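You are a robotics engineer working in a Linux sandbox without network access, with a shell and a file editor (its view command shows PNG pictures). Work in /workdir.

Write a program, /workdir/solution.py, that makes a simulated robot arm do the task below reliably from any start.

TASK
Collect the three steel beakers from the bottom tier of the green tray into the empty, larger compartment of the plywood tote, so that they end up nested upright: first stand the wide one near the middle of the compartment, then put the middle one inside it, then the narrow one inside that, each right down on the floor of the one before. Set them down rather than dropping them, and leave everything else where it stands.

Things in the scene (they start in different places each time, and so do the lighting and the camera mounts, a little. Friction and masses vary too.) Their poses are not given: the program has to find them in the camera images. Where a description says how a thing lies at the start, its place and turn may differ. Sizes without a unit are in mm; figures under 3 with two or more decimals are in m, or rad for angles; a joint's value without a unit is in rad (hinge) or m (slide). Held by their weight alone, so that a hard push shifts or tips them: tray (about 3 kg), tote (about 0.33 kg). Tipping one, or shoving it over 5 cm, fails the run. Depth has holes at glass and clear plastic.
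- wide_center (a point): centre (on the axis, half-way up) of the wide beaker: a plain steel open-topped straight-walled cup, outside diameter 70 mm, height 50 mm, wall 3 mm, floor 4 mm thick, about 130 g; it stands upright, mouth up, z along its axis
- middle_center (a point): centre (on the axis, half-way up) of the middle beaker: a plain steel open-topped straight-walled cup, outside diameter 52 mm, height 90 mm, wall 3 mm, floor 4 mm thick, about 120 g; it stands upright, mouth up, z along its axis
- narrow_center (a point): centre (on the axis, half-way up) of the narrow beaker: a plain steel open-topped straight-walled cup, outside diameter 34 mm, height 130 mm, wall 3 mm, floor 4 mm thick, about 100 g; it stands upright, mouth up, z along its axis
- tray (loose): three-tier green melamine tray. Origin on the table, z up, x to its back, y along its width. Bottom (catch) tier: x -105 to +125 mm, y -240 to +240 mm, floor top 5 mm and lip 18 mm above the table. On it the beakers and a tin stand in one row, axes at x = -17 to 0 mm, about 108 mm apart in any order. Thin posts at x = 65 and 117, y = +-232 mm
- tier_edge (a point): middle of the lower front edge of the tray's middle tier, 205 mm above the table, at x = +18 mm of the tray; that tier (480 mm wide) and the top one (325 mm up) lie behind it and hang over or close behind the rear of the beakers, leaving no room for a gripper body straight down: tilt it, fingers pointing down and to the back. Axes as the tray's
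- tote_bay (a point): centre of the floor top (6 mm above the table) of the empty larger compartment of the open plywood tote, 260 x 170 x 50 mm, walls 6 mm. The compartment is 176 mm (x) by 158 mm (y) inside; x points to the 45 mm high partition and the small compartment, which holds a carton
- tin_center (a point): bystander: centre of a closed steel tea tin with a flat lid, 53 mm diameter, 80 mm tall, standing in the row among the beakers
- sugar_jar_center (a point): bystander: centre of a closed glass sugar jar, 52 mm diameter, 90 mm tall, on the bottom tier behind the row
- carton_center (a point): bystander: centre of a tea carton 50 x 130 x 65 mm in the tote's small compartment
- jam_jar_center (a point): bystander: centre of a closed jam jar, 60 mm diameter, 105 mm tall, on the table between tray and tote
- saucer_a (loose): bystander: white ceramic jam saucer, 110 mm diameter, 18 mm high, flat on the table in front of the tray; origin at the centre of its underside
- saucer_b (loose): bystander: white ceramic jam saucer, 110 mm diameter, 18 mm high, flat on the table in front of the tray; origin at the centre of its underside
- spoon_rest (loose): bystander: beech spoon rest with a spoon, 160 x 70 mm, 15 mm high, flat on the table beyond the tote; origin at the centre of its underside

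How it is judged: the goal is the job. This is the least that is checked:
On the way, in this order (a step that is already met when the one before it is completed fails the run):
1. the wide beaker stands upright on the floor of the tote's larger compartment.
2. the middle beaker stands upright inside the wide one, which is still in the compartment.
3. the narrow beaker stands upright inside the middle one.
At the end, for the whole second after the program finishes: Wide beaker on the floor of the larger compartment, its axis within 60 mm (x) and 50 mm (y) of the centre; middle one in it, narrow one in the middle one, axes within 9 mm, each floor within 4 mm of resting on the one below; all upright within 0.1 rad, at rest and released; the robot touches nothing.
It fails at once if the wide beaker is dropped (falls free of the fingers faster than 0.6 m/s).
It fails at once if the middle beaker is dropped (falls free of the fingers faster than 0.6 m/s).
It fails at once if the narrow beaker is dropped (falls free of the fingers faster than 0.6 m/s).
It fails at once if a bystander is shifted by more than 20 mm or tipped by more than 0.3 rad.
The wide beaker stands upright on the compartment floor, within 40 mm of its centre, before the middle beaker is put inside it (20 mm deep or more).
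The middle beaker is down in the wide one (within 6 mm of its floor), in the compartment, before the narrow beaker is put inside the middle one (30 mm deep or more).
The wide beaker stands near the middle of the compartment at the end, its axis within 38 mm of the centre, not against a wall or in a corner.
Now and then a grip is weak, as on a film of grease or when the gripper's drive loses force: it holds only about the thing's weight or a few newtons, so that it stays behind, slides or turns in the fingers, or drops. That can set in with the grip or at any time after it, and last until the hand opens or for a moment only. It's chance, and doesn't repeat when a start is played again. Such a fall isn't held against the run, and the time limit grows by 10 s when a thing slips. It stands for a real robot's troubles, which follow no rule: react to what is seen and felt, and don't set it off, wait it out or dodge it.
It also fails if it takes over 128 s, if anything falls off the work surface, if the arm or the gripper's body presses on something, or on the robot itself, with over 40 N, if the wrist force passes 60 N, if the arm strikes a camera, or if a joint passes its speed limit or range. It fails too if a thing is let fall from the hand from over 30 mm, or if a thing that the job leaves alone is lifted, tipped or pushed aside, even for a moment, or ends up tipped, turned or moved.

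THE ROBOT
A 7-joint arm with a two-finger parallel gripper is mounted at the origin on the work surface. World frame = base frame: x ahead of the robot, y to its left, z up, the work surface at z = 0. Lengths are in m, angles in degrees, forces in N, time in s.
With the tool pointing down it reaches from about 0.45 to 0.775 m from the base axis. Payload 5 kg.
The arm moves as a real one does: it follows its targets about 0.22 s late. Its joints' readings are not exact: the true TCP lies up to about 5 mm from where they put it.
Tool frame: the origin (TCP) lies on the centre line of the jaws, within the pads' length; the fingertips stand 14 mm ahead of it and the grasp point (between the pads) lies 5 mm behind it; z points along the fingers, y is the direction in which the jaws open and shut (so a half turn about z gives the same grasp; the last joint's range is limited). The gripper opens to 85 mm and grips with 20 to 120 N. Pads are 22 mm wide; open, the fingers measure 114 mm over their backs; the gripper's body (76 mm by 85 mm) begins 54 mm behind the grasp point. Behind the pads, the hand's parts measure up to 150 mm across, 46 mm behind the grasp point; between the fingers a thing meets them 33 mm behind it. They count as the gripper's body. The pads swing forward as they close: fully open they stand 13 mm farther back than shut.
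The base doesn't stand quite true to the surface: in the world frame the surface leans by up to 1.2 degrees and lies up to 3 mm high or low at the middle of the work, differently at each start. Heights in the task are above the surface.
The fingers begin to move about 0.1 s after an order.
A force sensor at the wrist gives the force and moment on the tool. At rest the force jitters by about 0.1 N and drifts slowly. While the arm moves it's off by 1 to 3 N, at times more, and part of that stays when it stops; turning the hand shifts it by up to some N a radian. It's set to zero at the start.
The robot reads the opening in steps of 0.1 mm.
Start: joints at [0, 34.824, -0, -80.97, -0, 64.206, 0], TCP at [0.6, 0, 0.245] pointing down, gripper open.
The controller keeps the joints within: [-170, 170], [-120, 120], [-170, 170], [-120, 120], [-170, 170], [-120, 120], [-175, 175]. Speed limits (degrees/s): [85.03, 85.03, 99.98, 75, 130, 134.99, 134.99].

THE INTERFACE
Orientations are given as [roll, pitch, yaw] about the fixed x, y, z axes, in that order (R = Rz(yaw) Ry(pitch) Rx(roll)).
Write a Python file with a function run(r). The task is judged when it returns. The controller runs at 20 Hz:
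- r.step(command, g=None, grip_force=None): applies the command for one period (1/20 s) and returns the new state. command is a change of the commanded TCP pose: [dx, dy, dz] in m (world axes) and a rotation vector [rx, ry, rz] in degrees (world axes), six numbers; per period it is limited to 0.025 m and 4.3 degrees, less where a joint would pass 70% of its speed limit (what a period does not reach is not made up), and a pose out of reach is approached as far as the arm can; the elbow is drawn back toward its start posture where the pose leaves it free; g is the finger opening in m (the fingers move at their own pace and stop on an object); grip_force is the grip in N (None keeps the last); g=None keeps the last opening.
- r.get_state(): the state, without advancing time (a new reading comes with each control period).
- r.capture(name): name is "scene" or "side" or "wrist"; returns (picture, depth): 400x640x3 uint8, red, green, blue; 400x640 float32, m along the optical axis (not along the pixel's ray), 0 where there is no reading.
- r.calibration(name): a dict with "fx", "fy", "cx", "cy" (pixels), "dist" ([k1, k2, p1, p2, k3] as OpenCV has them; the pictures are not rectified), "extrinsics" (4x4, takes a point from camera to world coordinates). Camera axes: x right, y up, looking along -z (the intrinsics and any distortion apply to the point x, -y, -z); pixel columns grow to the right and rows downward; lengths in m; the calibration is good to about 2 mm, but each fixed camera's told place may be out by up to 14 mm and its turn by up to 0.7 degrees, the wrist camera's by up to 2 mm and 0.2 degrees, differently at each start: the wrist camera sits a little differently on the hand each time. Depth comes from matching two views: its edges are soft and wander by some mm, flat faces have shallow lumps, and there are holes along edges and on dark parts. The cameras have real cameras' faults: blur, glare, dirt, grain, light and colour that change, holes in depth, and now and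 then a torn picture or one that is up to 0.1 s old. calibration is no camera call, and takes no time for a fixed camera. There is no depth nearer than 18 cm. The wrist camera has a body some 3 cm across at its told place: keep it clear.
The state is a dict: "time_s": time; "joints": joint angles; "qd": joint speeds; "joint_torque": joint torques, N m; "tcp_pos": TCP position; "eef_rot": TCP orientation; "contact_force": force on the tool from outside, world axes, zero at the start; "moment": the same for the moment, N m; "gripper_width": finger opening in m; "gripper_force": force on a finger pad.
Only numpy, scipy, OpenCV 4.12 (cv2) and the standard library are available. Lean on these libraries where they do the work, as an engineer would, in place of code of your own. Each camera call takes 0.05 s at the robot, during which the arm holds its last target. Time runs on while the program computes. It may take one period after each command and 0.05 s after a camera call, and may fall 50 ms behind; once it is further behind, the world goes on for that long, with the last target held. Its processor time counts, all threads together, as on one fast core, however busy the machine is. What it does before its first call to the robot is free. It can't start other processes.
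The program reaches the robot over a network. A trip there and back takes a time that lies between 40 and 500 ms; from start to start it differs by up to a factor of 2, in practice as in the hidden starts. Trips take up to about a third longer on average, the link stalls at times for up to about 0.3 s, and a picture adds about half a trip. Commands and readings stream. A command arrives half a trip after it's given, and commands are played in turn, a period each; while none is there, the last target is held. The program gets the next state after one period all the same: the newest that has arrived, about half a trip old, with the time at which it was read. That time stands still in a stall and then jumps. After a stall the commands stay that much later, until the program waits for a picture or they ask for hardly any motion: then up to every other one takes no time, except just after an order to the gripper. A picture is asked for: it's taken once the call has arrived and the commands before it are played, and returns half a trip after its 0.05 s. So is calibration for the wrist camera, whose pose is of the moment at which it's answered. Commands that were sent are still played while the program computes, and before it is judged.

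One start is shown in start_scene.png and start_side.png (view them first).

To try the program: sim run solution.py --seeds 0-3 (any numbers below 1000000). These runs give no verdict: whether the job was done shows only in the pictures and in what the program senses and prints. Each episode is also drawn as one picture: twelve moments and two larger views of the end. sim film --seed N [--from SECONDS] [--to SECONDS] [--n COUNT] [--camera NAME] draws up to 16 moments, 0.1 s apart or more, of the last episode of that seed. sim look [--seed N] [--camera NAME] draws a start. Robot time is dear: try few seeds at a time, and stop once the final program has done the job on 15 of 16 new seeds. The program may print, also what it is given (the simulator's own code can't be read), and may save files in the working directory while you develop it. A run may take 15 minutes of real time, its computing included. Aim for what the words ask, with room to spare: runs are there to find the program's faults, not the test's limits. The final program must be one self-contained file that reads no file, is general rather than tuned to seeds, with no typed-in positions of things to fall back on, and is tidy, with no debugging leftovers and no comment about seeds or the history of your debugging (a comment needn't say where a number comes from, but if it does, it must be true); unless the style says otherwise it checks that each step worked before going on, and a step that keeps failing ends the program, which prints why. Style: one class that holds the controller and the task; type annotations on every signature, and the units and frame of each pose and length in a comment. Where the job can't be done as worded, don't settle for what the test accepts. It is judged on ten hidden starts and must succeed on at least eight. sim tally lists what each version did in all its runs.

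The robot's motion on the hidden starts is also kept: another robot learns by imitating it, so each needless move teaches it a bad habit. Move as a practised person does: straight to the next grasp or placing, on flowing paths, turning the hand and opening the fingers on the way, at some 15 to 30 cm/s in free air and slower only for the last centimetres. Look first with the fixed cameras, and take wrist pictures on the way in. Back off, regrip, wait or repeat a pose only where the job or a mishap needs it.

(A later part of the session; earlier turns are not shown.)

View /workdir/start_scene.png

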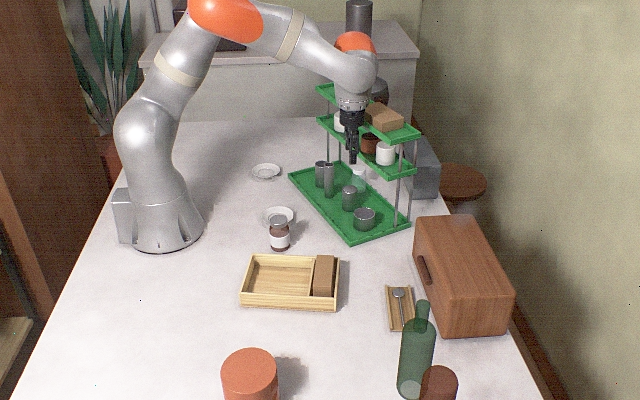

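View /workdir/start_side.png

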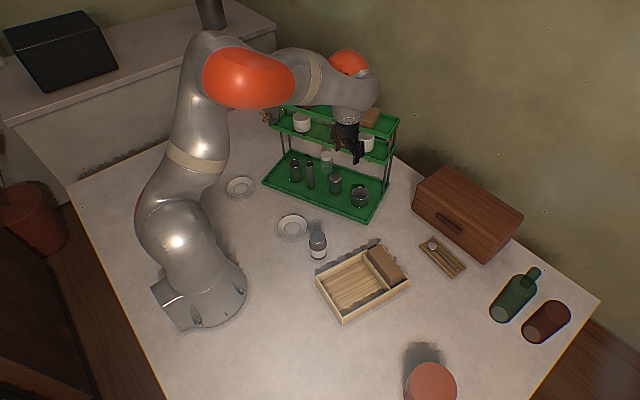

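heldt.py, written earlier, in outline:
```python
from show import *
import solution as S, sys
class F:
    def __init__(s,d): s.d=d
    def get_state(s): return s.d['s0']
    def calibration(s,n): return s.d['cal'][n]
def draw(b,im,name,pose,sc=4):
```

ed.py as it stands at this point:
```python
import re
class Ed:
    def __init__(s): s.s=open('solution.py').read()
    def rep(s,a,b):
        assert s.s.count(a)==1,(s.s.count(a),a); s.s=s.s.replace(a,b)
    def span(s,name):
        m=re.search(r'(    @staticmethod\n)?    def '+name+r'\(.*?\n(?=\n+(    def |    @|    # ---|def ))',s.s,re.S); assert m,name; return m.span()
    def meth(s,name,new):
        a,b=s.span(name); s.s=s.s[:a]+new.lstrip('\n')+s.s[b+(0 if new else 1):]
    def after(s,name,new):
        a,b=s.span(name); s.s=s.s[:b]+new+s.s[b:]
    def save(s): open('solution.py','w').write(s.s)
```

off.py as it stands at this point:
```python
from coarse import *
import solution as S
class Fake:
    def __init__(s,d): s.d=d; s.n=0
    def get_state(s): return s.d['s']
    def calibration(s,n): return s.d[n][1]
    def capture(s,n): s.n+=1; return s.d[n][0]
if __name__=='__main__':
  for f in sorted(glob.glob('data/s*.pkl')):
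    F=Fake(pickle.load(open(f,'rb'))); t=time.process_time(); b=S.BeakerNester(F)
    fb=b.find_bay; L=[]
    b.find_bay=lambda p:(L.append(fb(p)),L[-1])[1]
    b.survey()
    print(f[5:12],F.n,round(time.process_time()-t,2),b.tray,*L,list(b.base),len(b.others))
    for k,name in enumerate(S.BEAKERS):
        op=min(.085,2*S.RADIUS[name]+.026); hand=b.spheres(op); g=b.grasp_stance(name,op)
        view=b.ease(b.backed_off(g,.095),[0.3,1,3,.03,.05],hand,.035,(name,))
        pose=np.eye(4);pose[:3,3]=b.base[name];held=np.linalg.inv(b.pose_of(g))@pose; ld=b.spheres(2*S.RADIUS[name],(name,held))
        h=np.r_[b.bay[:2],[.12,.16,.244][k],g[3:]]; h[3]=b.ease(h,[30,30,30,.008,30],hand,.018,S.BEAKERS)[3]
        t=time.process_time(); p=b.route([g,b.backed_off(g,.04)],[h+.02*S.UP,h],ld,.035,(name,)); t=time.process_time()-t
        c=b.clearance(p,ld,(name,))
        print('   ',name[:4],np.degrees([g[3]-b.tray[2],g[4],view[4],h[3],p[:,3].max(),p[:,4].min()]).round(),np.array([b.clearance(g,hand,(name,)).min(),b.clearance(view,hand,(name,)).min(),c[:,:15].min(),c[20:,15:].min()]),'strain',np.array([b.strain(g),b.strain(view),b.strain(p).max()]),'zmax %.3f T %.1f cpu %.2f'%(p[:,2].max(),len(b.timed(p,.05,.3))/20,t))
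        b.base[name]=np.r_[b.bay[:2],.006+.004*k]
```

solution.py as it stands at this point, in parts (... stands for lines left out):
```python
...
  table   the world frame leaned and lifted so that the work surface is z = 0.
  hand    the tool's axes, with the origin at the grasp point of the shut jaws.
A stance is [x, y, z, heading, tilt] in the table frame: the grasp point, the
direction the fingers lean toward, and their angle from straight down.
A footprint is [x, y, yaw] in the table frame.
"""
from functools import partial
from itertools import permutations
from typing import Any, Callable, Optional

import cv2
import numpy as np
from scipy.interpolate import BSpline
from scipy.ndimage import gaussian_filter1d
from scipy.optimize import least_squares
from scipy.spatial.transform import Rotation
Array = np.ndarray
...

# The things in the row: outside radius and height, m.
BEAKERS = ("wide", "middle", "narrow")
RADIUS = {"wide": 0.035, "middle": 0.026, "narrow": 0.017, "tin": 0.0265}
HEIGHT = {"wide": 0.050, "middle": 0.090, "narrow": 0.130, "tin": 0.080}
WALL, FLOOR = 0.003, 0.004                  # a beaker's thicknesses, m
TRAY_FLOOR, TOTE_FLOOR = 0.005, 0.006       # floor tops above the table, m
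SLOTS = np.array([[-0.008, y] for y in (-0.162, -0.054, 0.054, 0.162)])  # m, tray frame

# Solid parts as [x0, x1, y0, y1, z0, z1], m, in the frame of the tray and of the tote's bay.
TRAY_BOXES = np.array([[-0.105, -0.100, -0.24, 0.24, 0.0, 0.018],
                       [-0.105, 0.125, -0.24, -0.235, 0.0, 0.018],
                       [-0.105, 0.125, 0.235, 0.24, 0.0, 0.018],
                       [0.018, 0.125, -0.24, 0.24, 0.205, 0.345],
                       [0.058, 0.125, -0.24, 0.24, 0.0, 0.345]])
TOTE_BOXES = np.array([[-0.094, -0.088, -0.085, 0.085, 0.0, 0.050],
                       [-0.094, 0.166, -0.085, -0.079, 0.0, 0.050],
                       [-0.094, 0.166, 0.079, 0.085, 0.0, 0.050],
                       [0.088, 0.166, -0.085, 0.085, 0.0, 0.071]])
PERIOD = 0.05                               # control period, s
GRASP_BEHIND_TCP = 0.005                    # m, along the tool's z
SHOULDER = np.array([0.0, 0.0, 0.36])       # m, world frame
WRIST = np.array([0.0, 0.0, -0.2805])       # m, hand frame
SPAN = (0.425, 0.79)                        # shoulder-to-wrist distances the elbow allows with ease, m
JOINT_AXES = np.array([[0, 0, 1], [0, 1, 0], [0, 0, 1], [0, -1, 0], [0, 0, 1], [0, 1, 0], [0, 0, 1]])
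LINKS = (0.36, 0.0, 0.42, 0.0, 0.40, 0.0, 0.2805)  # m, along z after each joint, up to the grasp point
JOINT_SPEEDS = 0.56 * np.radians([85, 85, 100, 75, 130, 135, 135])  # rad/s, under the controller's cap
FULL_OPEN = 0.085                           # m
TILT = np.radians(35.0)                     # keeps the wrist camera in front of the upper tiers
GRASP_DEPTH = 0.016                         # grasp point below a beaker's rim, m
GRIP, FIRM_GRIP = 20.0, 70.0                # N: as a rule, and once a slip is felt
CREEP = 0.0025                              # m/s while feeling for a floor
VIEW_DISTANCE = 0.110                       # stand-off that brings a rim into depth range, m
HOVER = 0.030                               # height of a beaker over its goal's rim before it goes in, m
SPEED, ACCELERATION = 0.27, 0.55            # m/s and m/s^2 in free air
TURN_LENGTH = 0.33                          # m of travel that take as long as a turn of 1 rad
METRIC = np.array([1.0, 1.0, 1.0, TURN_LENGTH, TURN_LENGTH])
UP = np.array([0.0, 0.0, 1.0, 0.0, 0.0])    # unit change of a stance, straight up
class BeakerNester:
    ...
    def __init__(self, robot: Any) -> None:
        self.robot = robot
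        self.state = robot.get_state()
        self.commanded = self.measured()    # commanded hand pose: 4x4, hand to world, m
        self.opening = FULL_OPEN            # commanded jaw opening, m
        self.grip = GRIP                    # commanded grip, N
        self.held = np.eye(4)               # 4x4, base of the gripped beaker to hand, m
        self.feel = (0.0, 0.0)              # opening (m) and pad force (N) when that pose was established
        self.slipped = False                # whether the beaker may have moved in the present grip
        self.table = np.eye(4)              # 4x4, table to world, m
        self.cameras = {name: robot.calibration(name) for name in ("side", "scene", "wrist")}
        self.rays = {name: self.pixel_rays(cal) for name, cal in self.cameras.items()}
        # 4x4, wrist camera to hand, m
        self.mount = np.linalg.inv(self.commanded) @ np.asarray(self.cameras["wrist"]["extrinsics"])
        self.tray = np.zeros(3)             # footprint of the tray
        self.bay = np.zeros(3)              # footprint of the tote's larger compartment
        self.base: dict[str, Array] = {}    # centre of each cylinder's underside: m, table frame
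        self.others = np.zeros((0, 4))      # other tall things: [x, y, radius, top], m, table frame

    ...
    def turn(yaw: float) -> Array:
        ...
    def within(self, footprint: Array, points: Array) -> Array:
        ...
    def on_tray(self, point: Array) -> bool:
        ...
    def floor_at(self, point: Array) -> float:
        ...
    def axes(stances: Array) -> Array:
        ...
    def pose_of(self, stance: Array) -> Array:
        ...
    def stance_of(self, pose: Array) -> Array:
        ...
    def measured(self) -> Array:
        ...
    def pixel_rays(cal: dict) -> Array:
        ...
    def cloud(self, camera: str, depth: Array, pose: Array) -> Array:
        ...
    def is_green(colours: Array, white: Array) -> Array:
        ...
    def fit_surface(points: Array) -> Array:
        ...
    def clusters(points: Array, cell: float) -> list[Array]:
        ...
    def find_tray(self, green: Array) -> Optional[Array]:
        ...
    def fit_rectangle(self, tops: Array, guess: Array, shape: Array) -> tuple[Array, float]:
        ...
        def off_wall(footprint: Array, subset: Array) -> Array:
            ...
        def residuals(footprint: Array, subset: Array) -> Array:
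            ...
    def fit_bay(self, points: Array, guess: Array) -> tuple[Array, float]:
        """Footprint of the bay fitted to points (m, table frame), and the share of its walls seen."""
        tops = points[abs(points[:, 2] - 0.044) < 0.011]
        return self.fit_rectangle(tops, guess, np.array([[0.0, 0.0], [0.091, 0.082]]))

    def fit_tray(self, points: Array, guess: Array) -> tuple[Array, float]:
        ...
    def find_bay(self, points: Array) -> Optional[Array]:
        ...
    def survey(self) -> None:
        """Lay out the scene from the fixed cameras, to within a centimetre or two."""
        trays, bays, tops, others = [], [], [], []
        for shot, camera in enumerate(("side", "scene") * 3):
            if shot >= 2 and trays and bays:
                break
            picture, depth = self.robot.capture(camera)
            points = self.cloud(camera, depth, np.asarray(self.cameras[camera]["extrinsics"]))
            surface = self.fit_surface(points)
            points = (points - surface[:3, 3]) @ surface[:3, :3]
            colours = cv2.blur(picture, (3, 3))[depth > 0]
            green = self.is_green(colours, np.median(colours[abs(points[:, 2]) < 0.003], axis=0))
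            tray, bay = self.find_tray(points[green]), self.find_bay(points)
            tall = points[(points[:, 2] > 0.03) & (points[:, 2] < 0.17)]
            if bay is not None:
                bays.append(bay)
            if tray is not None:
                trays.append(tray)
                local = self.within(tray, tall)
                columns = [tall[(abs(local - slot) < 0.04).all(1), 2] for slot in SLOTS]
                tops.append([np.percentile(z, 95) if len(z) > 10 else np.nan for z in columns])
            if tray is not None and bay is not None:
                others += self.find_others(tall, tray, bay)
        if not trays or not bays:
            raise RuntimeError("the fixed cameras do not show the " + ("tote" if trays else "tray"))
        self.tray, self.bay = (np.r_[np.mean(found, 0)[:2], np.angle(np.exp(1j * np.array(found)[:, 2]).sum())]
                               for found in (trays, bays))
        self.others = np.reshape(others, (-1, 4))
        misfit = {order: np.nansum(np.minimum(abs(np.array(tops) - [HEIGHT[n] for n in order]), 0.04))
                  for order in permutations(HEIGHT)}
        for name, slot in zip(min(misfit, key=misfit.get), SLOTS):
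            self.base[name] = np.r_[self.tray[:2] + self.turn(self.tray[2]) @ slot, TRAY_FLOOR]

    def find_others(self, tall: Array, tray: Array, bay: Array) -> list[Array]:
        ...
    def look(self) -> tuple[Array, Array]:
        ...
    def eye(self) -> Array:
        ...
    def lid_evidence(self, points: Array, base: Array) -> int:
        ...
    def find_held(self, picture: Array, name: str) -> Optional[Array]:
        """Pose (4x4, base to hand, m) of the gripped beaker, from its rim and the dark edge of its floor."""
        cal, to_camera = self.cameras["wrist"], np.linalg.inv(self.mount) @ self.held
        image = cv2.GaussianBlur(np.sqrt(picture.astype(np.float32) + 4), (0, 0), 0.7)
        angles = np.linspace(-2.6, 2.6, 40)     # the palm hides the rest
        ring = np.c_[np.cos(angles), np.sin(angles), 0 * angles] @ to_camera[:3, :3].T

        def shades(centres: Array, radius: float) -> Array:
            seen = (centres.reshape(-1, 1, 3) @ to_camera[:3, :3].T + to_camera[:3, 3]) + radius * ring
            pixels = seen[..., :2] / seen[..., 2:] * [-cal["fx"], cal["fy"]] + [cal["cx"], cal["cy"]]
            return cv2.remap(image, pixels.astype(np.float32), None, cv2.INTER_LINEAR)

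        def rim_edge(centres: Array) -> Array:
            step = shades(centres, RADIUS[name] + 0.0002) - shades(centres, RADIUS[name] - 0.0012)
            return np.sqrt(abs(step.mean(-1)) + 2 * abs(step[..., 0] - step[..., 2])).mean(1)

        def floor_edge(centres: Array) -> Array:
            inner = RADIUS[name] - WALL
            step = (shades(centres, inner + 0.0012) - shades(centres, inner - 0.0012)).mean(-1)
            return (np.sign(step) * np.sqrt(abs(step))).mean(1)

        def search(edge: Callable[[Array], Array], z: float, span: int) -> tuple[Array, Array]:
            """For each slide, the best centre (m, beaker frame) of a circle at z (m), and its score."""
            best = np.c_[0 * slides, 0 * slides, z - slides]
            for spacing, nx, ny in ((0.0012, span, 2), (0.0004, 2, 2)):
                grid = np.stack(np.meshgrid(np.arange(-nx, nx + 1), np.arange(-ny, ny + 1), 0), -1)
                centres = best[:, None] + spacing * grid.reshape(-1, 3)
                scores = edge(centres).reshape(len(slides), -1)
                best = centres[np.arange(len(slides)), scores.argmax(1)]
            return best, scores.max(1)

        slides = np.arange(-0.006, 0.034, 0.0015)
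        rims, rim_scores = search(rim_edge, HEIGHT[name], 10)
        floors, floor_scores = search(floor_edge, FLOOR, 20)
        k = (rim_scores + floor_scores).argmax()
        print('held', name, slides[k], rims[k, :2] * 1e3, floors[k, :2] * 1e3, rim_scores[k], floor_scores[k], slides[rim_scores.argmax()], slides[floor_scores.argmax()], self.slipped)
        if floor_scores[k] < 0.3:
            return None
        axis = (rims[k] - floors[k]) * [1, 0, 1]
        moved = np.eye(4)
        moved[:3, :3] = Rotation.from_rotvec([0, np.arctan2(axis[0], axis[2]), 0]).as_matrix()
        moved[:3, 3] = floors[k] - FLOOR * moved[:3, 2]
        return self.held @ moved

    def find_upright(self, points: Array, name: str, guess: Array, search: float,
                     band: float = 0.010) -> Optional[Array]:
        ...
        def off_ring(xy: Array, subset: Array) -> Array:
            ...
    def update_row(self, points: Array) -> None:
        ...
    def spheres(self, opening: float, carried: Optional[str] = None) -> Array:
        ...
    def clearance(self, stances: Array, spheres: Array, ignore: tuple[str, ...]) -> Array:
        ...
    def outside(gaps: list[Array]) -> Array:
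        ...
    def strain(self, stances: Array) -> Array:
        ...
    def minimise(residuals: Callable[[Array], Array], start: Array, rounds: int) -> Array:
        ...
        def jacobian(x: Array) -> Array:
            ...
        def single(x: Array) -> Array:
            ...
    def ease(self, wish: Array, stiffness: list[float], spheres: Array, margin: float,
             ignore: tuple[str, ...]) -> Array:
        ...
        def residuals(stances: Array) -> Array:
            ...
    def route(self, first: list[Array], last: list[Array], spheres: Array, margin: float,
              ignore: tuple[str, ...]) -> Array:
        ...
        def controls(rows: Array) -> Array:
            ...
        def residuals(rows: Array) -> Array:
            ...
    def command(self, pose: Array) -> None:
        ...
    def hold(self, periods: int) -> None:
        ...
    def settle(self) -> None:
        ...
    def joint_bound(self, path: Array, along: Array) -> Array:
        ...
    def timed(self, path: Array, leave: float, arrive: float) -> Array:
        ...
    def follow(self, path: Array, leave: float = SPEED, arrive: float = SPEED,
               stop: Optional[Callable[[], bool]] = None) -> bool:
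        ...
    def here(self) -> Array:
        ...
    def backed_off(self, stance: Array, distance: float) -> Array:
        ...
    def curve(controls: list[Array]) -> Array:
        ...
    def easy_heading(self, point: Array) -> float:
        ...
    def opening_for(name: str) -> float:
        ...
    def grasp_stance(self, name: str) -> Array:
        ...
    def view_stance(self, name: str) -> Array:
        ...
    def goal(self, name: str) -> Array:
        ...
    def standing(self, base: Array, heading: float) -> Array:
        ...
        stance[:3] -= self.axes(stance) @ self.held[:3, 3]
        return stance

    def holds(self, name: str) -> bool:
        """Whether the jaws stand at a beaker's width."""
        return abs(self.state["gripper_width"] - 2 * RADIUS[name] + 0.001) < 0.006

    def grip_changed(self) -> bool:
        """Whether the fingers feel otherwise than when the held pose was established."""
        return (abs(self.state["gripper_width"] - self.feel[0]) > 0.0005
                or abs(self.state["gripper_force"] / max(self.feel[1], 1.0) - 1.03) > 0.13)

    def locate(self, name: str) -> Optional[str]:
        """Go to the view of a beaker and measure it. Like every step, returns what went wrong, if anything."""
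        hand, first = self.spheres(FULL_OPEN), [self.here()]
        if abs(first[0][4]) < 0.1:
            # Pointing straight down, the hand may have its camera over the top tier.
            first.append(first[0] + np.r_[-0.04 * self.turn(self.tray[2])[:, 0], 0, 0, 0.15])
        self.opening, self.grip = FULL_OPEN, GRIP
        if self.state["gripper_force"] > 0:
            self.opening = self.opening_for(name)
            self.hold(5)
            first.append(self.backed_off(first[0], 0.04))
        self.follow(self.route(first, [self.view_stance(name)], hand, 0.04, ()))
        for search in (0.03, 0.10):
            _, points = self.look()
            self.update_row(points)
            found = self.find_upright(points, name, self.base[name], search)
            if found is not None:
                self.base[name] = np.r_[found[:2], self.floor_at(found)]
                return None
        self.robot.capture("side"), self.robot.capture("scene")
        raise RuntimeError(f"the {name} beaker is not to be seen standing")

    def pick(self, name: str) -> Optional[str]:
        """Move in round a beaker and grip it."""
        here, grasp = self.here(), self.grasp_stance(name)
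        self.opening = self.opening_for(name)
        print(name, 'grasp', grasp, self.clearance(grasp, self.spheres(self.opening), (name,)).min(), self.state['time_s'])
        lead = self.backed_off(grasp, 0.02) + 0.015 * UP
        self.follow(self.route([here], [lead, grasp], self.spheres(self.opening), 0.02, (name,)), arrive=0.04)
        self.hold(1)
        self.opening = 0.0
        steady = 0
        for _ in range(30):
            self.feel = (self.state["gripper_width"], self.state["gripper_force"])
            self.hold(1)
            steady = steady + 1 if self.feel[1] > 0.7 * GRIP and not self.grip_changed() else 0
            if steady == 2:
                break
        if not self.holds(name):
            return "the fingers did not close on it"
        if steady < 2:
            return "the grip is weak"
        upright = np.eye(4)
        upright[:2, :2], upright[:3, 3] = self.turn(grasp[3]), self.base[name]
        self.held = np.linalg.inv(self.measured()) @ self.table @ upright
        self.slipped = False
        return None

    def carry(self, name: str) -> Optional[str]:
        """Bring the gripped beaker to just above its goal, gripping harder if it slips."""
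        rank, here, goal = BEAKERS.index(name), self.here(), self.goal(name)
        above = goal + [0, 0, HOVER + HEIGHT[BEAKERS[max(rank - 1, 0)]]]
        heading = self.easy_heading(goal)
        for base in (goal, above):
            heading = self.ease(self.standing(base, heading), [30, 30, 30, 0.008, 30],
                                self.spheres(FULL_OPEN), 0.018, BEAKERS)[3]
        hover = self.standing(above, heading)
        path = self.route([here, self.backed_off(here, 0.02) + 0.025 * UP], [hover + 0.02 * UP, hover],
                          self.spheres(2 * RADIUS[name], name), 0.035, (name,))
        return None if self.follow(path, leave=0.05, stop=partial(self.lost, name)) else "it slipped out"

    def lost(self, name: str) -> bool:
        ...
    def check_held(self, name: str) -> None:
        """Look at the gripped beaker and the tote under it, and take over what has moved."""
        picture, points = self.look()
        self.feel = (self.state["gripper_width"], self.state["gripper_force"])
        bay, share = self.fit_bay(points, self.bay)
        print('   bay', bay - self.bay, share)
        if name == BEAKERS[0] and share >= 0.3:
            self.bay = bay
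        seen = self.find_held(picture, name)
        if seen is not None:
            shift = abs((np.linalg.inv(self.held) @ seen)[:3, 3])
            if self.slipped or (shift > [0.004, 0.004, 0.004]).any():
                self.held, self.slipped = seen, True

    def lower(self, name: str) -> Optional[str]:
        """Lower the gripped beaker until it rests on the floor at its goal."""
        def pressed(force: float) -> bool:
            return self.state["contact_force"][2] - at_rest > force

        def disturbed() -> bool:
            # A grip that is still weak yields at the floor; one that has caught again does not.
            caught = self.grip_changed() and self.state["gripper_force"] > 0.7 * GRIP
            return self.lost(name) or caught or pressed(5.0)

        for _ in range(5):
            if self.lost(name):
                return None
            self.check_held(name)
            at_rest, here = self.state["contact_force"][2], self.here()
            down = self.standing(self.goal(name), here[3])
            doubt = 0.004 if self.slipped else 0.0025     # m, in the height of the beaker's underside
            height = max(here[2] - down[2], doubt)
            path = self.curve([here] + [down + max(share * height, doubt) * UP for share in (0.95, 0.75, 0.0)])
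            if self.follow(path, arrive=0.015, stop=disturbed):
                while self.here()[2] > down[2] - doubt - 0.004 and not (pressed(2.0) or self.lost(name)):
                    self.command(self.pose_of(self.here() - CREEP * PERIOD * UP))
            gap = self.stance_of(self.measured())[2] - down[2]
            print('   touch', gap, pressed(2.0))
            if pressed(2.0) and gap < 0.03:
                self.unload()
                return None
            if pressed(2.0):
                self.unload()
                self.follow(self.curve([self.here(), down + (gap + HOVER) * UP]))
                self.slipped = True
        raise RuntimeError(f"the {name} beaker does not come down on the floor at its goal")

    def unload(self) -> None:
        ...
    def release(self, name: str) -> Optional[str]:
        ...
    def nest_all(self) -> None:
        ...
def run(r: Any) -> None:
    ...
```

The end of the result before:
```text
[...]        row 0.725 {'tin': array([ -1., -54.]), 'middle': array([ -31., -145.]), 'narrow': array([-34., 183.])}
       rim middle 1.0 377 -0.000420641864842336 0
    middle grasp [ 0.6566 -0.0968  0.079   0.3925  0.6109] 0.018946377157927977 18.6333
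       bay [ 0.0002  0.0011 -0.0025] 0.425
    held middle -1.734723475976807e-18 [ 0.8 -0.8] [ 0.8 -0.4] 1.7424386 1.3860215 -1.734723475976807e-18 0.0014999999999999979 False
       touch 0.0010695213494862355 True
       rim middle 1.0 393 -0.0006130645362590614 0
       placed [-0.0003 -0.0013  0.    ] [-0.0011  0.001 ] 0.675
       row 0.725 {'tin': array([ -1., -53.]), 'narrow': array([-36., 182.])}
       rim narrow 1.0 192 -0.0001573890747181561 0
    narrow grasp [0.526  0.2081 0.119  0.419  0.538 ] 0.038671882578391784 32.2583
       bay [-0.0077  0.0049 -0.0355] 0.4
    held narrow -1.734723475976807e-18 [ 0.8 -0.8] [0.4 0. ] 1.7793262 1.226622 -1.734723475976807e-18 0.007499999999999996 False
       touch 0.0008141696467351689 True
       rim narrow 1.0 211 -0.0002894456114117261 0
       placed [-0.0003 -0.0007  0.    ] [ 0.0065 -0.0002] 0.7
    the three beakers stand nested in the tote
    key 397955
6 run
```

```bash
cd /workdir; python3 -c "
from heldt import *
for k in [409062,426434,397955,399936,392040]: grips(k)
ims=[]
for k,b,im,name,h in cases([392040,399936]):
    if name=='narrow': b.held=h; ims.append(np.vstack([draw(b,im,name,h,3),draw(b,im,name,b.find_held(im,name),3)]))
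cv2.imwrite('a.png',np.hstack([ims[0],ims[1],ims[-1]]))
" | cut -c1-330
```

View /workdir/a.png

```text
409062 5.8s z38 w69.3 f19.0 F21 | 5.9s z38 w69.3 f19.6 F17 | 6.4s z38 w69.2 f22.4 F0 | 6.5s z38 w69.2 f23.0 F-3 | 6.8s z62 w67.9 f82.9 F-2 | 12.4s z42 w67.9 f83.6 F5 | 12.6s z42 w67.9 f84.6 F14 | 12.6s z42 w67.9 f85.2 F20 | 12.7s z42 w67.9 f86.0 F27 | 12.8s z42 w67.9 f86.6 F33 | 12.9s z42 w70.3 f0.3 F-1
409062 20.4s z76 w51.4 f21.9 F13 | 20.9s z76 w51.4 f20.9 F0 | 27.0s z85 w51.4 f21.7 F5 | 27.1s z85 w51.4 f22.5 F17 | 27.2s z85 w51.4 f23.1 F26
409062 34.1s z117 w34.1 f21.5 F9 | 34.7s z117 w34.1 f20.9 F-2 | 40.3s z129 w34.1 f21.6 F11 | 40.5s z129 w34.1 f22.3 F22
426434 7.6s z35 w69.8 f19.2 F13 | 7.7s z35 w69.8 f19.8 F18 | 8.3s z35 w69.7 f22.4 F2 | 8.3s z35 w69.7 f23.1 F-3 | 8.8s z77 w68.0 f82.0 F-3 | 17.2s z40 w68.1 f82.8 F12 | 17.3s z40 w68.1 f83.9 F22 | 17.4s z40 w68.1 f84.6 F29 | 17.5s z40 w68.1 f84.0 F24 | 17.5s z40 w69.6 f27.3 F-1
426434 24.3s z76 w51.1 f20.1 F7 | 24.4s z76 w51.1 f20.6 F11 | 30.0s z83 w51.1 f21.1 F-0 | 30.1s z83 w51.1 f21.8 F9 | 30.3s z83 w51.1 f22.4 F17 | 30.4s z83 w51.1 f23.0 F26 | 30.6s z83 w51.1 f22.0 F13
426434 38.3s z116 w36.5 f0.4 F0 | 38.3s z116 w34.4 f21.9 F6 | 45.5s z127 w34.4 f22.5 F15 | 45.6s z126 w34.4 f23.1 F25 | 45.8s z127 w34.8 f7.0 F6
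397955 5.8s z34 w70.3 f19.3 F21 | 5.9s z34 w70.3 f19.8 F17 | 6.4s z35 w70.2 f22.5 F1 | 6.5s z35 w70.2 f23.1 F-2 | 6.8s z59 w68.6 f83.4 F-2 | 6.9s z68 w68.6 f80.7 F-2 | 13.5s z42 w68.6 f81.5 F8 | 13.6s z42 w68.6 f82.3 F15 | 13.7s z42 w68.6 f82.9 F22 | 13.8s z42 w68.6 f83.6 F29 | 13.9s z42 w68.6 f81.3 F10
397955 20.5s z75 w52.4 f20.4 F8 | 21.1s z75 w52.4 f21.0 F-1 | 26.2s z85 w52.4 f21.6 F5 | 26.4s z85 w52.4 f22.2 F14 | 26.5s z85 w52.4 f22.8 F22
397955 34.4s z114 w33.9 f20.7 F6 | 35.0s z114 w33.9 f20.1 F-2 | 41.5s z129 w33.9 f20.9 F9 | 41.7s z129 w33.9 f21.6 F19
399936 6.4s z38 w70.2 f20.6 F11 | 7.1s z38 w70.2 f21.3 F7 | 7.2s z39 w70.1 f23.2 F-2 | 12.4s z41 w70.2 f23.8 F6 | 12.6s z41 w70.2 f24.4 F14 | 12.8s z41 w70.2 f25.0 F23 | 12.9s z41 w70.2 f24.3 F15 | 12.9s z41 w70.7 f8.9 F-0
399936 20.3s z79 w50.6 f22.1 F8 | 21.1s z79 w50.6 f21.4 F-1 | 26.5s z86 w50.6 f21.9 F6 | 26.6s z86 w50.6 f22.6 F13 | 26.7s z85 w50.6 f23.3 F23 | 26.9s z86 w51.2 f5.5 F1
399936 34.8s z119 w35.3 f0.4 F0 | 34.9s z119 w33.0 f22.4 F5 | 42.3s z129 w33.0 f23.0 F14 | 42.5s z129 w33.0 f23.6 F23 | 42.7s z129 w34.5 f0.0 F0
392040 6.2s z39 w69.5 f18.1 F18 | 6.3s z39 w69.5 f21.1 F10 | 6.9s z39 w69.3 f23.0 F-2 | 13.6s z31 w69.3 f23.6 F7 | 13.7s z31 w69.3 f24.2 F16 | 13.8s z31 w69.3 f24.8 F23 | 13.9s z31 w69.3 f25.4 F31 | 14.1s z31 w69.3 f24.3 F19
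392040 22.6s z81 w52.4 f20.9 F7 | 30.4s z75 w52.4 f21.7 F8 | 30.6s z75 w52.4 f22.3 F17 | 30.7s z75 w52.4 f22.8 F25
392040 38.1s z116 w34.4 f21.4 F4 | 62.3s z119 w34.4 f22.5 F23 | 62.8s z119 w34.4 f21.5 F5 | 68.7s z119 w34.4 f22.8 F28 | 69.1s z119 w34.4 f22.3 F19 | 69.2s z119 w34.4 f21.7 F9 | 69.2s z119 w34.4 f21.1 F-1
held narrow 0.008999999999999996 [3.2 0.4] [1.6 0.4] 1.6542623 1.4997363 0.007499999999999996 0.017999999999999995 False
held narrow 0.008999999999999996 [3.6 0.4] [2.8 0.4] 1.6406963 1.5076442 0.008999999999999996 0.011999999999999995 False
held narrow 0.007499999999999996 [3.6 0. ] [3.6 0.4] 1.6782547 1.5422083 0.007499999999999996 0.010499999999999994 False
held narrow 0.007499999999999996 [3.6 0. ] [3.2 0.4] 1.6446911 1.4779634 0.007499999999999996 0.011999999999999995 False
held narrow 0.008999999999999996 [3.6 0.4] [3.6 0.8] 1.6447846 1.4999306 0.008999999999999996 0.013499999999999996 False
held narrow 0.0029999999999999975 [ 2.4 -0.4] [ 0.  -0.4] 1.9811157 1.4001076 0.0014999999999999979 0.016499999999999994 False
```

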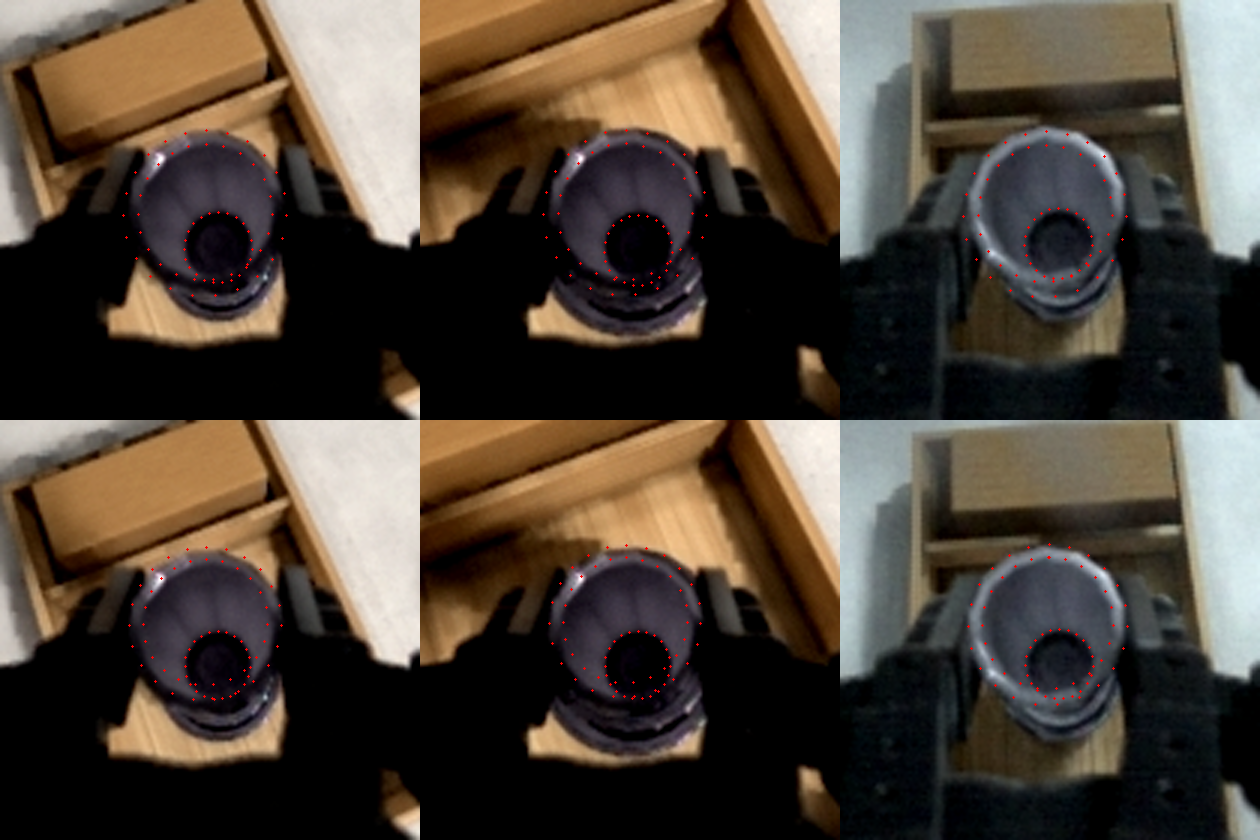

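```bash
cd /workdir; python3 - <<'E'
from ed import *
e=Ed()
# in-hand fit
e.rep('''        angles = np.linspace(-2.6, 2.6, 40)     # the palm hides the rest
        ring = np.c_[np.cos(angles), np.sin(angles), 0 * angles] @ to_camera[:3, :3].T

        def shades(centres: Array, radius: float) -> Array:
            seen = (centres.reshape(-1, 1, 3) @ to_camera[:3, :3].T + to_camera[:3, 3]) + radius * ring
''','''
        def shades(centres: Array, radius: float, arc: float) -> Array:
            """The picture along circles (m, beaker frame), for arc (rad) either way from their far side."""
            angles = np.linspace(-arc, arc, 40)
            ring = radius * np.c_[np.cos(angles), np.sin(angles)] @ to_camera[:3, :2].T
            seen = centres.reshape(-1, 1, 3) @ to_camera[:3, :3].T + to_camera[:3, 3] + ring
''')
e.rep("shades(centres, RADIUS[name] + 0.0002) - shades(centres, RADIUS[name] - 0.0012)","shades(centres, RADIUS[name], 1.9) - shades(centres, RADIUS[name] - 0.0014, 1.9)")
e.rep("shades(centres, inner + 0.0012) - shades(centres, inner - 0.0012)","shades(centres, inner + 0.0007, 2.6) - shades(centres, inner - 0.0017, 2.6)")
e.rep("slides = np.arange(-0.006, 0.034, 0.0015)","slides = 0.0015 * np.arange(-4, 23)")
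# grip feel
e.rep("self.feel = (0.0, 0.0)              # opening (m) and pad force (N) when that pose was established","self.felt = self.state              # the reading at which that pose was established")
e.meth('grip_changed','''
    def grip_changed(self) -> bool:
        """Whether the fingers feel otherwise than when the held pose was established."""
        width, force, load = (abs(self.state[key] - self.felt[key])
                              for key in ("gripper_width", "gripper_force", "contact_force"))
        return width > 0.0006 or force > 1.5 + 0.2 * load[2]     # the pad force also follows the load
''')
e.rep('''        self.feel = (self.state["gripper_width"], self.state["gripper_force"])
        bay,''','''        self.felt = self.state
        bay,''')
e.meth('pick','''
    def close(self) -> bool:
        """Shut the jaws, and tell whether they came to grip with the force asked."""
        self.opening, touching = 0.0, 0
        for _ in range(35):
            self.felt = self.state
            self.hold(1)
            touching += self.state["gripper_force"] > 0.5 and self.state["time_s"] > self.felt["time_s"]
            if touching >= 3 and self.state["gripper_force"] > 0.7 * GRIP and not self.grip_changed():
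                return True
            if touching >= 8:
                break
        return False

    def let_go(self, opening: float) -> None:
        """Open the jaws to opening (m), until the fingers are off what they held."""
        self.opening, self.grip = opening, GRIP
        self.hold(5)

    def pick(self, name: str) -> Optional[str]:
        """Move in round a beaker and grip it."""
        here, grasp = self.here(), self.grasp_stance(name)
        self.opening = self.opening_for(name)
        print(name, 'grasp', np.degrees(grasp[3:] - [self.tray[2], 0]).round(), self.clearance(grasp, self.spheres(self.opening), (name,)).min(), self.state['time_s'])
        lead = self.backed_off(grasp, 0.02) + 0.015 * UP
        self.follow(self.route([here], [lead, grasp], self.spheres(self.opening), 0.02, (name,)), arrive=0.04)
        self.hold(1)
        firm = self.close()
        if not firm and self.holds(name):
            print(f"{name} beaker: the grip is weak, gripping anew")
            self.let_go(self.opening_for(name))
            self.hold(6)
            firm = self.close()
        if not (firm and self.holds(name)):
            return "the fingers do not hold it"
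        upright = np.eye(4)
        upright[:2, :2], upright[:3, 3] = self.turn(grasp[3]), self.base[name]
        self.held = np.linalg.inv(self.measured()) @ self.table @ upright
        self.felt, self.slipped = self.state, False
        return None
''')
e.rep('''            self.opening = self.opening_for(name)
            self.hold(5)
''','''            self.let_go(self.opening_for(name))
''')
e.rep("[here, self.backed_off(here, 0.02) + 0.025 * UP]","[here, here + 0.02 * UP, self.backed_off(here, 0.015) + 0.04 * UP]")
e.rep('''                while self.here()[2] > down[2] - doubt - 0.004 and not (pressed(2.0) or self.lost(name)):
                    self.command(self.pose_of(self.here() - CREEP * PERIOD * UP))
''','''                while self.here()[2] > lowest and not (pressed(1.5) or self.lost(name)):
                    expected = not self.slipped and abs(self.here()[2] - down[2]) < 0.0008
                    self.command(self.pose_of(self.here() - CREEP * (0.5 if expected else 1.0) * PERIOD * UP))
''')
e.s=e.s.replace("pressed(2.0)","pressed(1.5)")
e.rep('''        for _ in range(5):
            if self.lost''','''        lowest = self.goal(name)[2] + HEIGHT[name] - GRASP_DEPTH - 0.005    # of the grasp point, m
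        for _ in range(5):
            if self.lost''')
# survey
e.rep('''SLOTS = np.array([[-0.008, y] for y in (-0.162, -0.054, 0.054, 0.162)])  # m, tray frame
''','')
e.rep("trays, bays, tops, others","trays, bays, rows, others")
e.rep('''                local = self.within(tray, tall)
                columns = [tall[(abs(local - slot) < 0.04).all(1), 2] for slot in SLOTS]
                tops.append([np.percentile(z, 95) if len(z) > 10 else np.nan for z in columns])
''','''                rows += filter(None, [self.find_row(tall, tray)])
''')
e.rep("if shot >= 2 and trays and bays:","if shot >= 2 and rows and bays:")
e.rep('''        if not trays or not bays:
            raise RuntimeError("the fixed cameras do not show the " + ("tote" if trays else "tray"))''','''        if not rows or not bays:
            raise RuntimeError("the fixed cameras do not show the " + ("tote" if rows else "beakers on the tray"))''')
e.rep('''        misfit = {order: np.nansum(np.minimum(abs(np.array(tops) - [HEIGHT[n] for n in order]), 0.04))
                  for order in permutations(HEIGHT)}
        for name, slot in zip(min(misfit, key=misfit.get), SLOTS):
            self.base[name] = np.r_[self.tray[:2] + self.turn(self.tray[2]) @ slot, TRAY_FLOOR]
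''','''        for name, place in rows[0].items():
            self.base[name] = np.r_[self.tray[:2] + self.turn(self.tray[2]) @ place, TRAY_FLOOR]

    def find_row(self, tall: Array, tray: Array) -> Optional[dict[str, Array]]:
        """Axes ([x, y], m, tray frame) of the things in the row, tallest first, among points (m, table frame)."""
        points = np.c_[self.within(tray, tall), tall[:, 2]]
        points = points[(abs(points[:, :2] - [-0.03, 0.0]) < [0.07, 0.235]).all(1)]
        row = {}
        for name in sorted(HEIGHT, key=HEIGHT.get, reverse=True):
            top = points[abs(points[:, 2] - HEIGHT[name] + 0.005) < 0.018, :2]
            if len(top) < 8:
                return None
            close = np.linalg.norm(top[:, None] - top, axis=2) < 1.5 * RADIUS[name]
            row[name] = top[close.sum(1).argmax()]
            for _ in range(4):
                row[name] = top[np.linalg.norm(top - row[name], axis=1) < RADIUS[name] + 0.012].mean(0)
            points = points[np.linalg.norm(points[:, :2] - row[name], axis=1) > RADIUS[name] + 0.018]
        return row
''')
e.rep("from itertools import permutations\n","")
e.rep('''        tops = points[abs(points[:, 2] - 0.044) < 0.011]
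''','''        points = points[(points[:, 2] > 0.035) & (abs(self.within(guess, points)) < 0.14).all(1)]
        # The sides of taller things, such as the carton, are no walls.
        cells = np.rint(points[:, :2] / 0.005) @ [1, 1000]
        tops = points[~np.isin(cells, cells[points[:, 2] > 0.058])]
''')
e.save()
E
python3 -c "
from heldt import *
for k,b,im,name,h in cases([404447,394663,379725,409062,381888,392040,399936,364269,426434,397955]):
    b.held=h;b.find_held(im,name)" | awk '{printf "%s %.1f; ",substr($2,1,1),$3*1000}'; echo
python3 -c "
from off import *
for f in sorted(glob.glob('data/s*.pkl')):
    F=Fake(pickle.load(open(f,'rb'))); b=S.BeakerNester(F); fr=b.find_row;L=[];fb=b.find_bay;B=[]
    b.find_row=lambda *a:(L.append(fr(*a)),L[-1])[1];b.find_bay=lambda *a:(B.append(fb(*a)),B[-1])[1]
    b.survey(); print(f[6:12],b.tray,*B)
    for r in L: print('     ',r and {n:(v*1e3).round().tolist() for n,v in r.items()})
"
```

```text
w 0.0; m -1.5; n -1.5; w 0.0; m 0.0; n 1.5; w 0.0; m 0.0; n 1.5; w 0.0; m 0.0; n -1.5; w 3.0; w 0.0; m 3.0; n 6.0; n 3.0; n 4.5; n 3.0; n 3.0; w 0.0; m 0.0; n 1.5; w -1.5; m 0.0; n -1.5; w 1.5; m 0.0; n -1.5; w 0.0; m 0.0; n -1.5; 
364269 [0.613 0.141 0.029] [ 0.428 -0.328 -0.086] [ 0.435 -0.335 -0.092]
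      {'narrow': [-38.0, -151.0], 'middle': [-33.0, -61.0], 'tin': [-12.0, 151.0], 'wide': [-36.0, 39.0]}
      {'narrow': [-45.0, -151.0], 'middle': [-8.0, 147.0], 'tin': [-45.0, -50.0], 'wide': [-37.0, 65.0]}
366761 [0.649 0.139 0.304] [ 0.471 -0.364 -0.053] [ 0.451 -0.374 -0.053]
      {'narrow': [-30.0, 184.0], 'middle': [-38.0, -46.0], 'tin': [-19.0, -167.0], 'wide': [-11.0, 79.0]}
      {'narrow': [-37.0, 178.0], 'middle': [-39.0, -43.0], 'tin': [-15.0, -173.0], 'wide': [-11.0, 95.0]}
372815 [0.653 0.144 0.282] [ 0.494 -0.224 -0.196] [ 0.511 -0.239 -0.216]
      {'narrow': [-11.0, 150.0], 'middle': [-15.0, 36.0], 'tin': [-15.0, -57.0], 'wide': [-24.0, -153.0]}
      {'narrow': [-15.0, 141.0], 'middle': [-24.0, 32.0], 'tin': [-18.0, -62.0], 'wide': [-31.0, -152.0]}
377213 [ 0.674  0.109 -0.218] [ 0.459 -0.446 -0.25 ] [ 0.469 -0.451 -0.263]
      None
      {'narrow': [-45.0, 179.0], 'middle': [-45.0, -59.0], 'tin': [-12.0, -175.0], 'wide': [-31.0, 89.0]}
379725 [0.61  0.199 0.188] [ 0.412 -0.399  0.184] [ 0.404 -0.394  0.206]
      {'narrow': [2.0, 141.0], 'middle': [-40.0, -34.0], 'tin': [-7.0, -169.0], 'wide': [-4.0, 56.0]}
      {'narrow': [-6.0, 137.0], 'middle': [-42.0, -38.0], 'tin': [-5.0, -173.0], 'wide': [1.0, 73.0]}
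381888 [0.633 0.17  0.263] [ 0.449 -0.31  -0.098] [ 0.458 -0.309 -0.212]
      {'narrow': [-39.0, -139.0], 'middle': [-32.0, -43.0], 'tin': [-10.0, 152.0], 'wide': [-12.0, 60.0]}
      {'narrow': [-43.0, -141.0], 'middle': [-42.0, -47.0], 'tin': [-11.0, 145.0], 'wide': [-21.0, 74.0]}
388473 [ 0.621  0.107 -0.109] [ 0.406 -0.359  0.11 ] [ 0.401 -0.346  0.122]
      {'narrow': [-29.0, 50.0], 'middle': [-40.0, -25.0], 'tin': [-10.0, 158.0], 'wide': [-18.0, -122.0]}
      {'narrow': [-29.0, 47.0], 'middle': [-42.0, -29.0], 'tin': [-0.0, 134.0], 'wide': [-24.0, -128.0]}
392040 [0.642 0.096 0.282] [ 0.338 -0.403  0.182] [ 0.338 -0.411  0.168]
      {'narrow': [-13.0, -154.0], 'middle': [-32.0, 177.0], 'tin': [-10.0, -60.0], 'wide': [-12.0, 68.0]}
      {'narrow': [-14.0, -156.0], 'middle': [-7.0, -66.0], 'tin': [-26.0, 173.0], 'wide': [-18.0, 69.0]}
394663 [0.596 0.132 0.16 ] [ 0.441 -0.333 -0.037] [ 0.433 -0.321 -0.347]
      {'narrow': [-32.0, 124.0], 'middle': [-9.0, -57.0], 'tin': [-10.0, 36.0], 'wide': [-7.0, -160.0]}
      {'narrow': [-31.0, 124.0], 'middle': [-9.0, -57.0], 'tin': [-16.0, 40.0], 'wide': [-17.0, -156.0]}
397955 [0.616 0.068 0.401] [ 0.414 -0.368 -0.234] [ 0.419 -0.375 -0.23 ]
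      {'narrow': [-34.0, 181.0], 'middle': [-27.0, -145.0], 'tin': [-9.0, -56.0], 'wide': [-28.0, 51.0]}
      {'narrow': [-31.0, 176.0], 'middle': [-27.0, -143.0], 'tin': [-7.0, -66.0], 'wide': [-28.0, 45.0]}
398573 [0.612 0.179 0.053] [ 0.414 -0.391  0.163] [ 0.428 -0.403  0.169]
      {'narrow': [-16.0, 133.0], 'middle': [-25.0, -51.0], 'tin': [-11.0, 51.0], 'wide': [-33.0, -152.0]}
      {'narrow': [-19.0, 128.0], 'middle': [-26.0, -56.0], 'tin': [-12.0, 42.0], 'wide': [-37.0, -149.0]}
399936 [0.673 0.126 0.154] [ 0.449 -0.332  0.017] [ 0.443 -0.334  0.045]
      {'narrow': [-41.0, 61.0], 'middle': [-20.0, -71.0], 'tin': [-8.0, 153.0], 'wide': [-33.0, -162.0]}
      {'narrow': [-51.0, 38.0], 'middle': [-26.0, -70.0], 'tin': [-29.0, 158.0], 'wide': [-34.0, -162.0]}
404447 [0.618 0.114 0.484] [ 0.451 -0.402  0.054] [ 0.459 -0.392  0.057]
      {'narrow': [-16.0, 65.0], 'middle': [-1.0, -70.0], 'tin': [-9.0, 154.0], 'wide': [-19.0, -172.0]}
      {'narrow': [-15.0, 68.0], 'middle': [-5.0, -70.0], 'tin': [-13.0, 148.0], 'wide': [-21.0, -169.0]}
409062 [0.577 0.081 0.201] [ 0.41  -0.336 -0.157] [ 0.406 -0.334 -0.136]
      {'narrow': [-53.0, -61.0], 'middle': [-11.0, 58.0], 'tin': [-9.0, 155.0], 'wide': [-23.0, -165.0]}
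      {'narrow': [-53.0, -63.0], 'middle': [-12.0, 66.0], 'tin': [-11.0, 151.0], 'wide': [-23.0, -161.0]}
413867 [0.616 0.131 0.43 ] [ 0.371 -0.252  0.163] None
      {'narrow': [-15.0, 74.0], 'middle': [-18.0, -174.0], 'tin': [-13.0, -59.0], 'wide': [-3.0, 165.0]}
      {'narrow': [-17.0, 72.0], 'middle': [-20.0, -171.0], 'tin': [-15.0, -67.0], 'wide': [-15.0, 168.0]}
426434 [0.583 0.19  0.344] [ 0.452 -0.347 -0.009] [ 0.484 -0.34  -0.012]
      {'narrow': [-40.0, -18.0], 'middle': [-8.0, -180.0], 'tin': [-18.0, 44.0], 'wide': [-3.0, 145.0]}
      {'narrow': [-46.0, -25.0], 'middle': [-10.0, -180.0], 'tin': [-39.0, 42.0], 'wide': [-14.0, 152.0]}
```

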